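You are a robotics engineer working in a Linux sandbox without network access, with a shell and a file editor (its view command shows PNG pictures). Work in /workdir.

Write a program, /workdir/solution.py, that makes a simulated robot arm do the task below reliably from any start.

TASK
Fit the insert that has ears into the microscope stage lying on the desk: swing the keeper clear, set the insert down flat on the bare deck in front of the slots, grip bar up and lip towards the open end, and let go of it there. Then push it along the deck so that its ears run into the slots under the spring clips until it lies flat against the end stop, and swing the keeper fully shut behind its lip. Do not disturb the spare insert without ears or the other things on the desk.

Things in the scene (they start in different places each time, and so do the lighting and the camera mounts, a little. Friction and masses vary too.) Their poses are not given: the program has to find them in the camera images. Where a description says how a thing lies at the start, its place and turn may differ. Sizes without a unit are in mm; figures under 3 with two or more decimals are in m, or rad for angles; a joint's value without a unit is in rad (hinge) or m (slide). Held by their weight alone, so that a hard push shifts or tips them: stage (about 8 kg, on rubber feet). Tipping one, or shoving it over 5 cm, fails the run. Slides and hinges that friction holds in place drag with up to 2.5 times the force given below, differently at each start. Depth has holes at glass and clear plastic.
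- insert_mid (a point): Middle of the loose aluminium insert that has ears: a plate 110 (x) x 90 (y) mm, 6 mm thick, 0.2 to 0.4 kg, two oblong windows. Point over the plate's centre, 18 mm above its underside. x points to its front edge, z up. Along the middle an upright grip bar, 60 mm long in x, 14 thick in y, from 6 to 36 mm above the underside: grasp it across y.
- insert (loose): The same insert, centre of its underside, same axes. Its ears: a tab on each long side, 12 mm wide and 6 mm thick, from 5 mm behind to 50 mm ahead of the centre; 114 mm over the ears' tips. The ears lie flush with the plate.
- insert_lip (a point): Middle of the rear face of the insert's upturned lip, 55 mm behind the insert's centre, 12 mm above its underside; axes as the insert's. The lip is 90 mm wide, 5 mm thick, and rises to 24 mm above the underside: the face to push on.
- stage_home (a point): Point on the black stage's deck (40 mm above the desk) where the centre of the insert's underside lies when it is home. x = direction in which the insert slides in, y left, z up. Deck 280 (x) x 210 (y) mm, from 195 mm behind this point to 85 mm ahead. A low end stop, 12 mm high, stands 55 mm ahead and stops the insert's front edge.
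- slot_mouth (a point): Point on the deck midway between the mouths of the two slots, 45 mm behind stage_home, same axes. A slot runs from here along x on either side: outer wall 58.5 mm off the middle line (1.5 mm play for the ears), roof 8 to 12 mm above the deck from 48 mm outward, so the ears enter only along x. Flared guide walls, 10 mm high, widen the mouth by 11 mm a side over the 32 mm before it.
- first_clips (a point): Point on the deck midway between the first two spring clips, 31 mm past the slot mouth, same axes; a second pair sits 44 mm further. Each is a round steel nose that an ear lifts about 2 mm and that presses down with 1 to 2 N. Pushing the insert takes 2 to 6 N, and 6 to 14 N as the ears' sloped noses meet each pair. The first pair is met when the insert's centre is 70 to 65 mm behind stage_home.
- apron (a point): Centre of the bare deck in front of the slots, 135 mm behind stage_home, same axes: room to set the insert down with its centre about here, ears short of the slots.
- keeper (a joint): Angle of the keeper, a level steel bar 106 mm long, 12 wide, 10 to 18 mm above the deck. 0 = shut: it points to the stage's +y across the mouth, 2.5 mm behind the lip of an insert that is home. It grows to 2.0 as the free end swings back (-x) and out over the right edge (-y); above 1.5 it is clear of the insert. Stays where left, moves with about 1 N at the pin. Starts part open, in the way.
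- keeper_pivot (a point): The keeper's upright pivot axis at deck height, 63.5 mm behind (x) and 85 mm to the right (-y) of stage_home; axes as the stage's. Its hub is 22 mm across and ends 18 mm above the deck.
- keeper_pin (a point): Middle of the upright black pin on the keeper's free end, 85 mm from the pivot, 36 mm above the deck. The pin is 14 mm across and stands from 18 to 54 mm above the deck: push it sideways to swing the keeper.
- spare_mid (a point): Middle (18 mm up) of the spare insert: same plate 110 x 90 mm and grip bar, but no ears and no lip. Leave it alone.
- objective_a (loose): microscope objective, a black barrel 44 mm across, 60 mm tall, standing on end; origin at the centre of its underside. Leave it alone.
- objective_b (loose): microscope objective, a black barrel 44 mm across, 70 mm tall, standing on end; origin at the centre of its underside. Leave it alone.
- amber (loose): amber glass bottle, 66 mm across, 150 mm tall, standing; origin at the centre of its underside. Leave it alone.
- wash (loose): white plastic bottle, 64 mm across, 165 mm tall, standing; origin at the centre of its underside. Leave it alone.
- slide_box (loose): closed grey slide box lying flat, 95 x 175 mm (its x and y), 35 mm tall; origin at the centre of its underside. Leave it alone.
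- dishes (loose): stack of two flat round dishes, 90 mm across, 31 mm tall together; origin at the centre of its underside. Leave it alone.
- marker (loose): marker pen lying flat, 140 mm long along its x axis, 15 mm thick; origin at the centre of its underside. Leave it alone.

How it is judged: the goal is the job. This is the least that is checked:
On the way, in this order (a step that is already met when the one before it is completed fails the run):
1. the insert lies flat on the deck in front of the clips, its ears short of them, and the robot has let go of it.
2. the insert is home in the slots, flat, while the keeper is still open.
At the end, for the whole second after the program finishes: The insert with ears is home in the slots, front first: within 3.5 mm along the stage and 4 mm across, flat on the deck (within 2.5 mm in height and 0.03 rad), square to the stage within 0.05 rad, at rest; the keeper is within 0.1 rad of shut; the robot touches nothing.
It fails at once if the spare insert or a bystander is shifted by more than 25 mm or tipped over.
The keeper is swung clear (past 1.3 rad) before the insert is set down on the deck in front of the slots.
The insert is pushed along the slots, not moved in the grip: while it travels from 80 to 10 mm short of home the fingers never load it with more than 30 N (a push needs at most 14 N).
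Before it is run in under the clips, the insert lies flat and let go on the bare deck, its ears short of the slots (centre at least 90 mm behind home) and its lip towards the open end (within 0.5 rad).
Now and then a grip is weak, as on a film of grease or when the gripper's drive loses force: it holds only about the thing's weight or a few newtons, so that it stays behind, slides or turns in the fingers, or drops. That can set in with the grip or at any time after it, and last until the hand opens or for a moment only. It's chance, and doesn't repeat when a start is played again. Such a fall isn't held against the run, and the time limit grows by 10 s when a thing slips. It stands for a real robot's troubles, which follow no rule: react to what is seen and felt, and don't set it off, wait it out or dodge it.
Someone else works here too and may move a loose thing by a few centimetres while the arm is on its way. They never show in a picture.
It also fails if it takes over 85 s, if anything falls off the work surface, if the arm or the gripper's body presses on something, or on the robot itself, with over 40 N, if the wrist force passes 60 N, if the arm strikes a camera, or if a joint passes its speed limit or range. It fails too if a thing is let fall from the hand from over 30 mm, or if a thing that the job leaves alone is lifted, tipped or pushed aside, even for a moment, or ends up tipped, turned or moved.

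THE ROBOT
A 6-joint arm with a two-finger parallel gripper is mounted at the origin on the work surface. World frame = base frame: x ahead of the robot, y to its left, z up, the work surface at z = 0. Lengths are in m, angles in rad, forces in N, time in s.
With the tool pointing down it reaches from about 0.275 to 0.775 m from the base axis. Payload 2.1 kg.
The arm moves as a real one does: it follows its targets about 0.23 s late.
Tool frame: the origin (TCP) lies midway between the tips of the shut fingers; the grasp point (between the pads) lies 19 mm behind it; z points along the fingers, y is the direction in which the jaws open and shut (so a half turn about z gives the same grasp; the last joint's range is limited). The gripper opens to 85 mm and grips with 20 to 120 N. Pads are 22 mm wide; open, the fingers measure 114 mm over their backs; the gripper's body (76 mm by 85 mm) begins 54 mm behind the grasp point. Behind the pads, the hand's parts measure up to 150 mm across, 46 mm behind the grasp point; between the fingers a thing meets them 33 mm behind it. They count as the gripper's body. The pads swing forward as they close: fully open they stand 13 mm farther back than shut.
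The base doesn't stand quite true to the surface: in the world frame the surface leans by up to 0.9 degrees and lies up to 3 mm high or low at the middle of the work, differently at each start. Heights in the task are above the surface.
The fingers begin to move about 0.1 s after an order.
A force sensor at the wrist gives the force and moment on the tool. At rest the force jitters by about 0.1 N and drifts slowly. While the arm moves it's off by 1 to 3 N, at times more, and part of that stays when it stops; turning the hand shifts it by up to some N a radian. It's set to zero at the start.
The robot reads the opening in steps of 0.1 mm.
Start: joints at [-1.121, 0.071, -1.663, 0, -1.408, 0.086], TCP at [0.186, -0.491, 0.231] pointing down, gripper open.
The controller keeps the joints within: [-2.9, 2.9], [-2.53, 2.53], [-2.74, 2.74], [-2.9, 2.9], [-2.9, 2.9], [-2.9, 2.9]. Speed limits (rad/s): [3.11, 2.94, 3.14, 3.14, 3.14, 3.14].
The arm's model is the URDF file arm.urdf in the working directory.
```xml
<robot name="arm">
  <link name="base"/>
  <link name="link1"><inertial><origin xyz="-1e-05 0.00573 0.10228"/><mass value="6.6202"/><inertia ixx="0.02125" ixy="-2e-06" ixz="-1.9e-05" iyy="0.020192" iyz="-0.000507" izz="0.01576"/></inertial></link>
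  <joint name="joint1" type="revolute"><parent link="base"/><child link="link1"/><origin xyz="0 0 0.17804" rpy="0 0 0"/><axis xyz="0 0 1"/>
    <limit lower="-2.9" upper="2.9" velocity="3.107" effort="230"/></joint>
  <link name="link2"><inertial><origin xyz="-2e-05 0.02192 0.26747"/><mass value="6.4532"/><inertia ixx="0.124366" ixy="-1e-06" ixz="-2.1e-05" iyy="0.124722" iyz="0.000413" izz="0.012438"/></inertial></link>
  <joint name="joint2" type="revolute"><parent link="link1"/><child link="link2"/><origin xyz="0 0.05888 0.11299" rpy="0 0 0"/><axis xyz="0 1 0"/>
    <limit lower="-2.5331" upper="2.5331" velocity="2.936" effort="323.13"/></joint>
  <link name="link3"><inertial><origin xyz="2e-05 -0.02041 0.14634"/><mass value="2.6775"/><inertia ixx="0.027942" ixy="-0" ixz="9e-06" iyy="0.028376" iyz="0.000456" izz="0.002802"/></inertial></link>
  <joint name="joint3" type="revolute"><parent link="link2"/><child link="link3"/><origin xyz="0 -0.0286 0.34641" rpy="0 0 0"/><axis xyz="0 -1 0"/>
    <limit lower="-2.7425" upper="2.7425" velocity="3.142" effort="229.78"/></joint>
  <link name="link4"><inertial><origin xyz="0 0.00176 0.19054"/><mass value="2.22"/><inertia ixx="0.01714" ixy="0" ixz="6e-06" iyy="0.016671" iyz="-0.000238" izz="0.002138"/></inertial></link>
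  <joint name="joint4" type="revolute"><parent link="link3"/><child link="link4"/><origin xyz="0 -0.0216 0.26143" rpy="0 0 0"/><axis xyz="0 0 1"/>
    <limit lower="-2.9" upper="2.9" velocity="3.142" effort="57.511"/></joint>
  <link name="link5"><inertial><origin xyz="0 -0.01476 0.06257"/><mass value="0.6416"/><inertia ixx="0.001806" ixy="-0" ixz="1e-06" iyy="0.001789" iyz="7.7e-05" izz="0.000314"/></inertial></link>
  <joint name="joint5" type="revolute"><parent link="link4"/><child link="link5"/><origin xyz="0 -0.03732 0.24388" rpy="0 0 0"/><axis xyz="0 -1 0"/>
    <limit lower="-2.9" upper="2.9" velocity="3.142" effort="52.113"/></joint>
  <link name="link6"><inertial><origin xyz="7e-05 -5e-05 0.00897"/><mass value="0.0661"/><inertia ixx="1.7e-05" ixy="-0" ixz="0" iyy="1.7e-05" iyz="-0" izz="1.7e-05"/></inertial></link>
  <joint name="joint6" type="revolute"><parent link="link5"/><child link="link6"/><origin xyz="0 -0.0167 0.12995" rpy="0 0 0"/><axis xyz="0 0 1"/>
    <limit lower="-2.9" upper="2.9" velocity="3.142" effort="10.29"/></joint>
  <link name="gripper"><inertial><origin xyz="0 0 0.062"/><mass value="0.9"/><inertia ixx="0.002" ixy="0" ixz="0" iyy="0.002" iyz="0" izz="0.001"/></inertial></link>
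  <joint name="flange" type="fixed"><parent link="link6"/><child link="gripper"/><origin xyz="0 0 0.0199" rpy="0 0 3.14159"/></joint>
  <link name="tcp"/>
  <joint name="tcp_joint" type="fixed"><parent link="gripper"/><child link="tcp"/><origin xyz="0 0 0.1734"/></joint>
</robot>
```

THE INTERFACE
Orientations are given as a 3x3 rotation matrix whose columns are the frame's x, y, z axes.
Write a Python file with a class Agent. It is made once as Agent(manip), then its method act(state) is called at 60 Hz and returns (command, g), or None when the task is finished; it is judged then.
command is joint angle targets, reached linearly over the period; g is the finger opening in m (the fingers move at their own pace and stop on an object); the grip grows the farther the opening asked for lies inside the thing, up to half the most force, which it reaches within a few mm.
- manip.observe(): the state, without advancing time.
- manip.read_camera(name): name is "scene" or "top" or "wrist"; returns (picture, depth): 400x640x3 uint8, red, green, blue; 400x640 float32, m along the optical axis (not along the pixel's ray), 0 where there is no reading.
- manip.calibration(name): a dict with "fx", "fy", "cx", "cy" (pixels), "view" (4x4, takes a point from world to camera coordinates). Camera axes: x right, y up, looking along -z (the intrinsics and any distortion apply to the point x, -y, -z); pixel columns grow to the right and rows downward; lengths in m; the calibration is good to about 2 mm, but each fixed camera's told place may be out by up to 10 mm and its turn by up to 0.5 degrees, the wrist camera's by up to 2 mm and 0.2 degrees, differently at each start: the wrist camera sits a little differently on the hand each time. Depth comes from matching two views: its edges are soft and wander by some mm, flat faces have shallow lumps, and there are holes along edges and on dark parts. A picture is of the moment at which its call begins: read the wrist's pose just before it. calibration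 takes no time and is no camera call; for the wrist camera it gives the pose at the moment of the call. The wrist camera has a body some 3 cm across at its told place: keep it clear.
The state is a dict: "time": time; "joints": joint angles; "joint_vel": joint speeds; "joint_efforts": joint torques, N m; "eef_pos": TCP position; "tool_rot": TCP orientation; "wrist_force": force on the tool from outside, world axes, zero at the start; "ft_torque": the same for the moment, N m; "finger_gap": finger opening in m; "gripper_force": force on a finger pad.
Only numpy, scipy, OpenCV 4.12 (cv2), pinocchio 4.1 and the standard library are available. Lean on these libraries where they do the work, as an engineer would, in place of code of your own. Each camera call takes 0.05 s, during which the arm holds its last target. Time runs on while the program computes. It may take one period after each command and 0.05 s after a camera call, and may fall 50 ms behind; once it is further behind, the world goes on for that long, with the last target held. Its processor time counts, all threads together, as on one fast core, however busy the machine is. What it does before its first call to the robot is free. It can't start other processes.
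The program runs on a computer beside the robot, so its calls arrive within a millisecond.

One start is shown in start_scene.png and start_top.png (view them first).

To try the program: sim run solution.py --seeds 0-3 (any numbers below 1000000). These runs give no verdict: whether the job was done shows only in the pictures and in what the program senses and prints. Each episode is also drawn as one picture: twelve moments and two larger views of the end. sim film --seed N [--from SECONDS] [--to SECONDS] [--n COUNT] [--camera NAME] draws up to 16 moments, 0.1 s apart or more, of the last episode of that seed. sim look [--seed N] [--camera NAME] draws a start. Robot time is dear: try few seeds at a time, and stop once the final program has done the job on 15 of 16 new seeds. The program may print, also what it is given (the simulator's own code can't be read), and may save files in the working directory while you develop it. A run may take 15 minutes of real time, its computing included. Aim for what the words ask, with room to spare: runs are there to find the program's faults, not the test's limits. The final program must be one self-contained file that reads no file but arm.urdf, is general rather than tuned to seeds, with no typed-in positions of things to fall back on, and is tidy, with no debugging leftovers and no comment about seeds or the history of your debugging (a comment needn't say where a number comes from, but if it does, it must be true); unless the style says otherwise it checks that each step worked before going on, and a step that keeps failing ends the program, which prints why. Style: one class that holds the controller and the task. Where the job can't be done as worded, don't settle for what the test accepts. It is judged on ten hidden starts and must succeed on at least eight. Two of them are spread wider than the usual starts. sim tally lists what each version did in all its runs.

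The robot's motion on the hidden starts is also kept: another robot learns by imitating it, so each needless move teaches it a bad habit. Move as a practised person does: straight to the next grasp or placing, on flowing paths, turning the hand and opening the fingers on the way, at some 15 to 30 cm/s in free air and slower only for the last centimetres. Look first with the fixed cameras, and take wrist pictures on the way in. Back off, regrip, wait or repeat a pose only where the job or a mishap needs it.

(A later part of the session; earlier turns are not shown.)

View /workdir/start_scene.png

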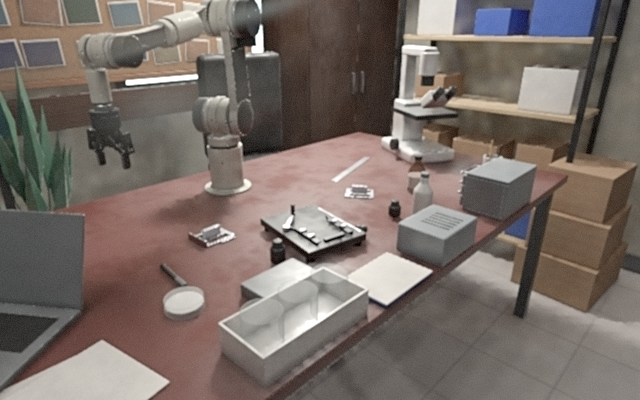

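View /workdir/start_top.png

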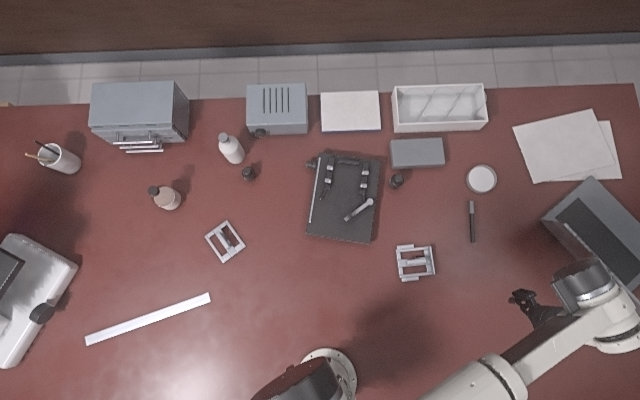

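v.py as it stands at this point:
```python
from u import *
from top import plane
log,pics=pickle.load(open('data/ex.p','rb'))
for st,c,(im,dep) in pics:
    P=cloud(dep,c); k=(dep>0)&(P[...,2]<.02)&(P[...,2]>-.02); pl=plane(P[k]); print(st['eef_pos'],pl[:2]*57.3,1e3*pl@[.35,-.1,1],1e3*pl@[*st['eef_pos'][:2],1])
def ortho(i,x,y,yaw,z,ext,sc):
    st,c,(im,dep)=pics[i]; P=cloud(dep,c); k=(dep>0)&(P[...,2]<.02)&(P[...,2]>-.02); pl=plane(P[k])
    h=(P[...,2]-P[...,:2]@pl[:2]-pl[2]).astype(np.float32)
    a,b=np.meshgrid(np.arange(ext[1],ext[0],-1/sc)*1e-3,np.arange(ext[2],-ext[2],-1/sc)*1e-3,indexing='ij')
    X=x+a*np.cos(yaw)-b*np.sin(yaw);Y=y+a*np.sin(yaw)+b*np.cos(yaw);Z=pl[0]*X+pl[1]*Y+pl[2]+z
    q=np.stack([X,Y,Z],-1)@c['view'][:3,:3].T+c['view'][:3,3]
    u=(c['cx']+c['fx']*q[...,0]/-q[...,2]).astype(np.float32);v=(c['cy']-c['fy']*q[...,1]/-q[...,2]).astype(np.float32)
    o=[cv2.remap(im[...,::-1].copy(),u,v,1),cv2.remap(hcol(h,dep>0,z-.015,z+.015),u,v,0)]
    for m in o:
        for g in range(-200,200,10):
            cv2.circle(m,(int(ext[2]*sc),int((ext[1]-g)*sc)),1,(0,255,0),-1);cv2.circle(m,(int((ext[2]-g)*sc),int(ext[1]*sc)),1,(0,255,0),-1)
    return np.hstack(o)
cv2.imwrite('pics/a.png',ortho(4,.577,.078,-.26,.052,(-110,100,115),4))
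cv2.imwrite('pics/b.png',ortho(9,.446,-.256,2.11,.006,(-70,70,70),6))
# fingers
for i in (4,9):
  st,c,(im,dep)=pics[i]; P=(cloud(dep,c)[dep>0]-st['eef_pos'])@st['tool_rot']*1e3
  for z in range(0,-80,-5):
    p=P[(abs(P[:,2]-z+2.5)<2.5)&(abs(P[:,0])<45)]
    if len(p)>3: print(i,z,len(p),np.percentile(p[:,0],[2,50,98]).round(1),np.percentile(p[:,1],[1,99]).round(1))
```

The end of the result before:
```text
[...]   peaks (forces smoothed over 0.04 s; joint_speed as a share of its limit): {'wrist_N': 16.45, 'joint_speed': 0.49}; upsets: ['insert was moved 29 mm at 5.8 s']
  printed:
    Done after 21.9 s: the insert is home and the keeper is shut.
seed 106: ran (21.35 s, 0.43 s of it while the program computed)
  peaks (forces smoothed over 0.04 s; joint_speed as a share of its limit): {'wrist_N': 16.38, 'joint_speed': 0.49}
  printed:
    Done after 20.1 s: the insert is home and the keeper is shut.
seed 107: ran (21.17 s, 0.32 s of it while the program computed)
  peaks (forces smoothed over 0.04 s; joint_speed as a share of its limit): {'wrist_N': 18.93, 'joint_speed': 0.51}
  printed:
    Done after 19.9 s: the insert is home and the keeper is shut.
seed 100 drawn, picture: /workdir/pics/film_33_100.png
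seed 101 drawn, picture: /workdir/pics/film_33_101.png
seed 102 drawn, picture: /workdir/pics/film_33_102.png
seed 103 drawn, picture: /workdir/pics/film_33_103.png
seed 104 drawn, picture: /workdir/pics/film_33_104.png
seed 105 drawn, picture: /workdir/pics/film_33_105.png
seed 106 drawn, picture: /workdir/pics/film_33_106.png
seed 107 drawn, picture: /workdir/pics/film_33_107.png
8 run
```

```bash
cd /workdir; sim run solution.py --seeds 108-115 | grep -v drawn; cat > v.py <<'E'
import cv2,glob,numpy as np
ims=[]
for s in range(100,116):
    im=cv2.imread(sorted(glob.glob(f'pics/film_*_{s}.png'))[-1])[675:1125,0:480].copy(); cv2.putText(im,str(s),(400,30),0,.9,(0,255,255),2); ims.append(im)
cv2.imwrite('pics/a.png',np.vstack([np.hstack(ims[i:i+4]) for i in range(0,16,4)]))
E
python v.py; sim tally
```

View /workdir/pics/a.png

```text
seed 108: ran (22.47 s, 0.45 s of it while the program computed)
  peaks (forces smoothed over 0.04 s; joint_speed as a share of its limit): {'wrist_N': 18.22, 'joint_speed': 0.5}; upsets: ['insert was moved 27 mm at 2.1 s']
  printed:
    7.6 s, place_insert: the grip was too weak to lift the insert.
    Done after 21.2 s: the insert is home and the keeper is shut.
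seed 109: ran (25.93 s, 0.4 s of it while the program computed)
  peaks (forces smoothed over 0.04 s; joint_speed as a share of its limit): {'wrist_N': 17.6, 'joint_speed': 0.55}
  printed:
    10.4 s, place_insert: the grip was too weak to lift the insert.
    Done after 24.6 s: the insert is home and the keeper is shut.
seed 110: ran (21.45 s, 0.48 s of it while the program computed)
  peaks (forces smoothed over 0.04 s; joint_speed as a share of its limit): {'wrist_N': 15.93, 'joint_speed': 0.49}
  printed:
    Done after 20.1 s: the insert is home and the keeper is shut.
seed 111: ran (22.3 s, 0.35 s of it while the program computed)
  peaks (forces smoothed over 0.04 s; joint_speed as a share of its limit): {'wrist_N': 20.72, 'joint_speed': 0.51}
  printed:
    Done after 21.0 s: the insert is home and the keeper is shut.
seed 112: ran (21.52 s, 0.28 s of it while the program computed)
  peaks (forces smoothed over 0.04 s; joint_speed as a share of its limit): {'wrist_N': 16.07, 'joint_speed': 0.5}
  printed:
    Done after 20.2 s: the insert is home and the keeper is shut.
seed 113: ran (20.97 s, 0.3 s of it while the program computed)
  peaks (forces smoothed over 0.04 s; joint_speed as a share of its limit): {'wrist_N': 17.51, 'joint_speed': 0.68}
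  printed:
    Done after 19.7 s: the insert is home and the keeper is shut.
seed 114: ran (21.74 s, 0.39 s of it while the program computed)
  peaks (forces smoothed over 0.04 s; joint_speed as a share of its limit): {'wrist_N': 16.28, 'joint_speed': 0.5}
  printed:
    Done after 20.4 s: the insert is home and the keeper is shut.
seed 115: ran (22.69 s, 0.31 s of it while the program computed)
  peaks (forces smoothed over 0.04 s; joint_speed as a share of its limit): {'wrist_N': 20.67, 'joint_speed': 0.5}
  printed:
    Done after 21.4 s: the insert is home and the keeper is shut.
8 run
version 1, cap.py: 1 runs, on seeds 0; peak wrist force 0 N, highest fall 0 mm, largest shift of a thing to be left alone 0 mm
version 2, cap.py: 11 runs, on seeds 1-11; peak wrist force 0 N, highest fall 0 mm, largest shift of a thing to be left alone 0 mm
version 3, ex.py: 1 runs, on seeds 0; peak wrist force 21 N, highest fall 0 mm, largest shift of a thing to be left alone 0 mm
version 4, dev.py: 1 runs, on seeds 0; peak wrist force 17 N, highest fall 0 mm, largest shift of a thing to be left alone 0 mm
version 5, dev.py: 1 runs, on seeds 5; peak wrist force 18 N, highest fall 0 mm, largest shift of a thing to be left alone 0 mm
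version 6, dev.py: 1 runs, on seeds 2; peak wrist force 17 N, highest fall 0 mm, largest shift of a thing to be left alone 0 mm
version 7, dev.py: 6 runs, on seeds 1,3-4,8-9,11; peak wrist force 20 N, highest fall 0 mm, largest shift of a thing to be left alone 0 mm
version 8, dev.py: 1 runs, on seeds 11; peak wrist force 15 N, highest fall 0 mm, largest shift of a thing to be left alone 0 mm
version 9, dev.py: 1 runs, on seeds 6; peak wrist force 16 N, highest fall 27 mm, largest shift of a thing to be left alone 0 mm
version 10, dev.py: 1 runs, on seeds 10; peak wrist force 18 N, highest fall 38 mm, largest shift of a thing to be left alone 0 mm
version 11, solution.py as it stands: 16 runs, on seeds 100-115; peak wrist force 21 N, highest fall 7 mm, largest shift of a thing to be left alone 259 mm
```

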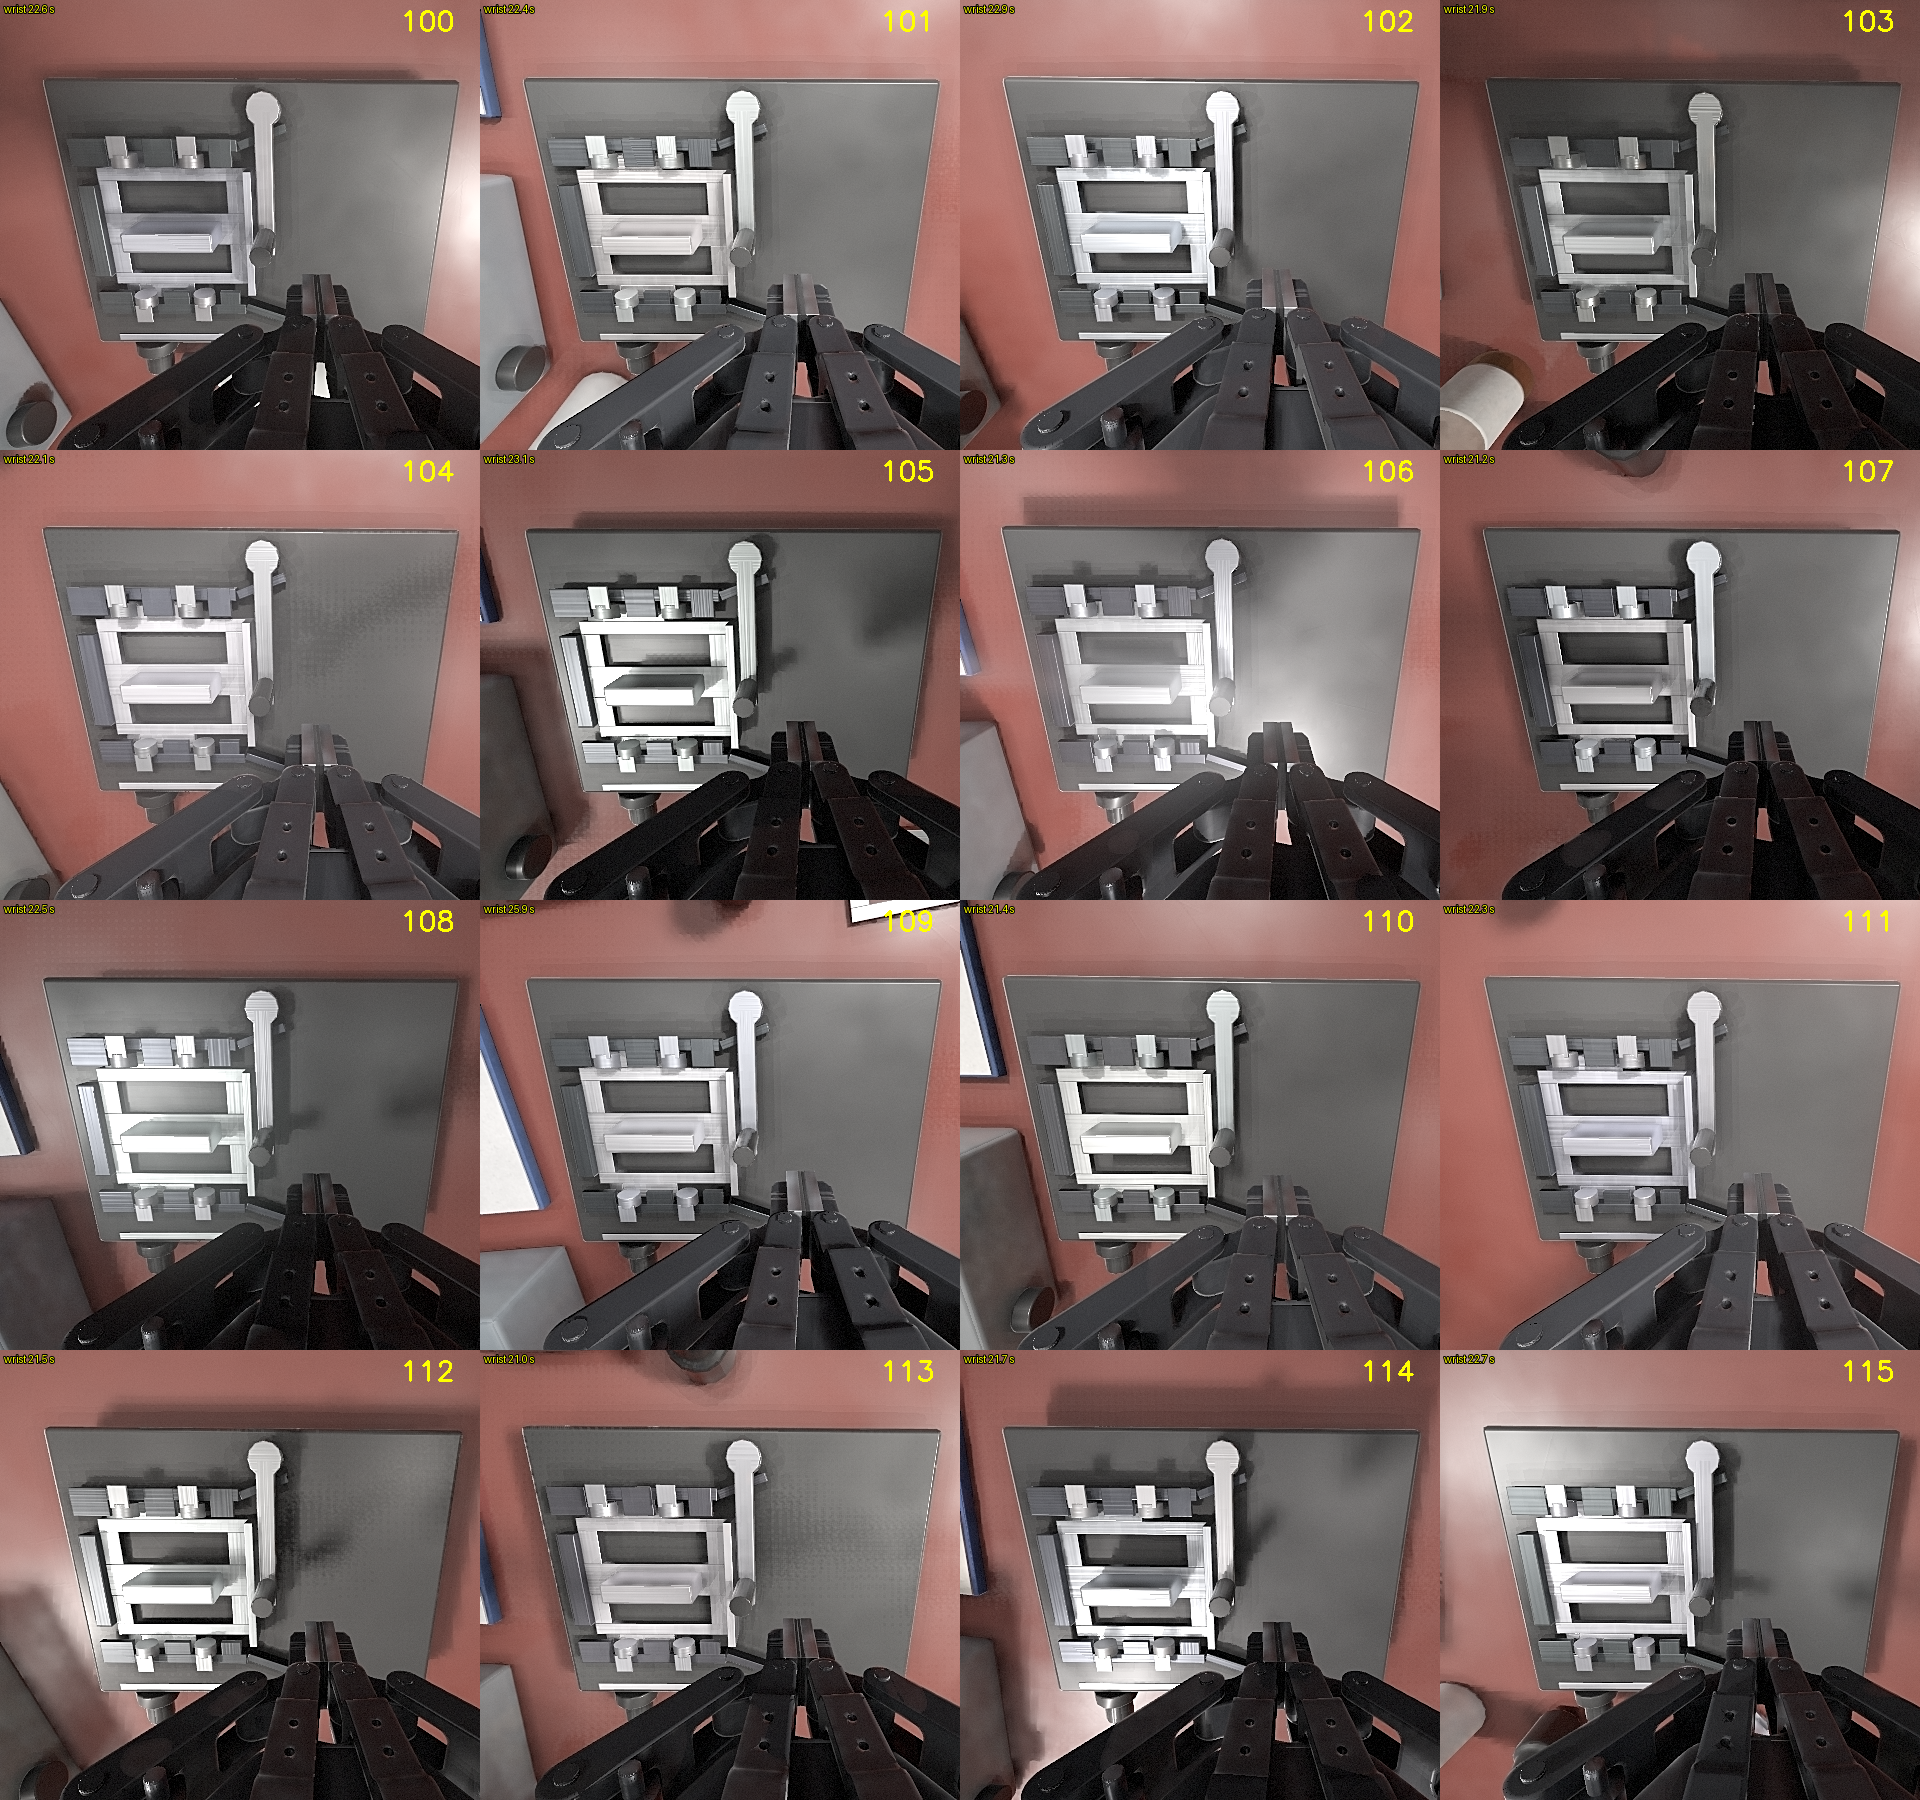

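```bash
cd /workdir; cat > v.py <<'E'
import cv2,glob,numpy as np
ims=[]
for s in range(100,116):
    f=cv2.imread(sorted(glob.glob(f'pics/film_*_{s}.png'))[-1])
    im=np.hstack([cv2.resize(f[60:200,90:260],None,fx=1.4,fy=1.4),cv2.resize(f[510:650,990:1160],None,fx=1.4,fy=1.4)])
    top=f[750:990,680:1156]
    im=np.vstack([im,top]); cv2.putText(im,str(s),(400,30),0,.9,(0,255,255),2); ims.append(im)
cv2.imwrite('pics/a.png',np.vstack([np.hstack(ims[i:i+4]) for i in range(0,16,4)]))
E
python v.py
```

View /workdir/pics/a.png

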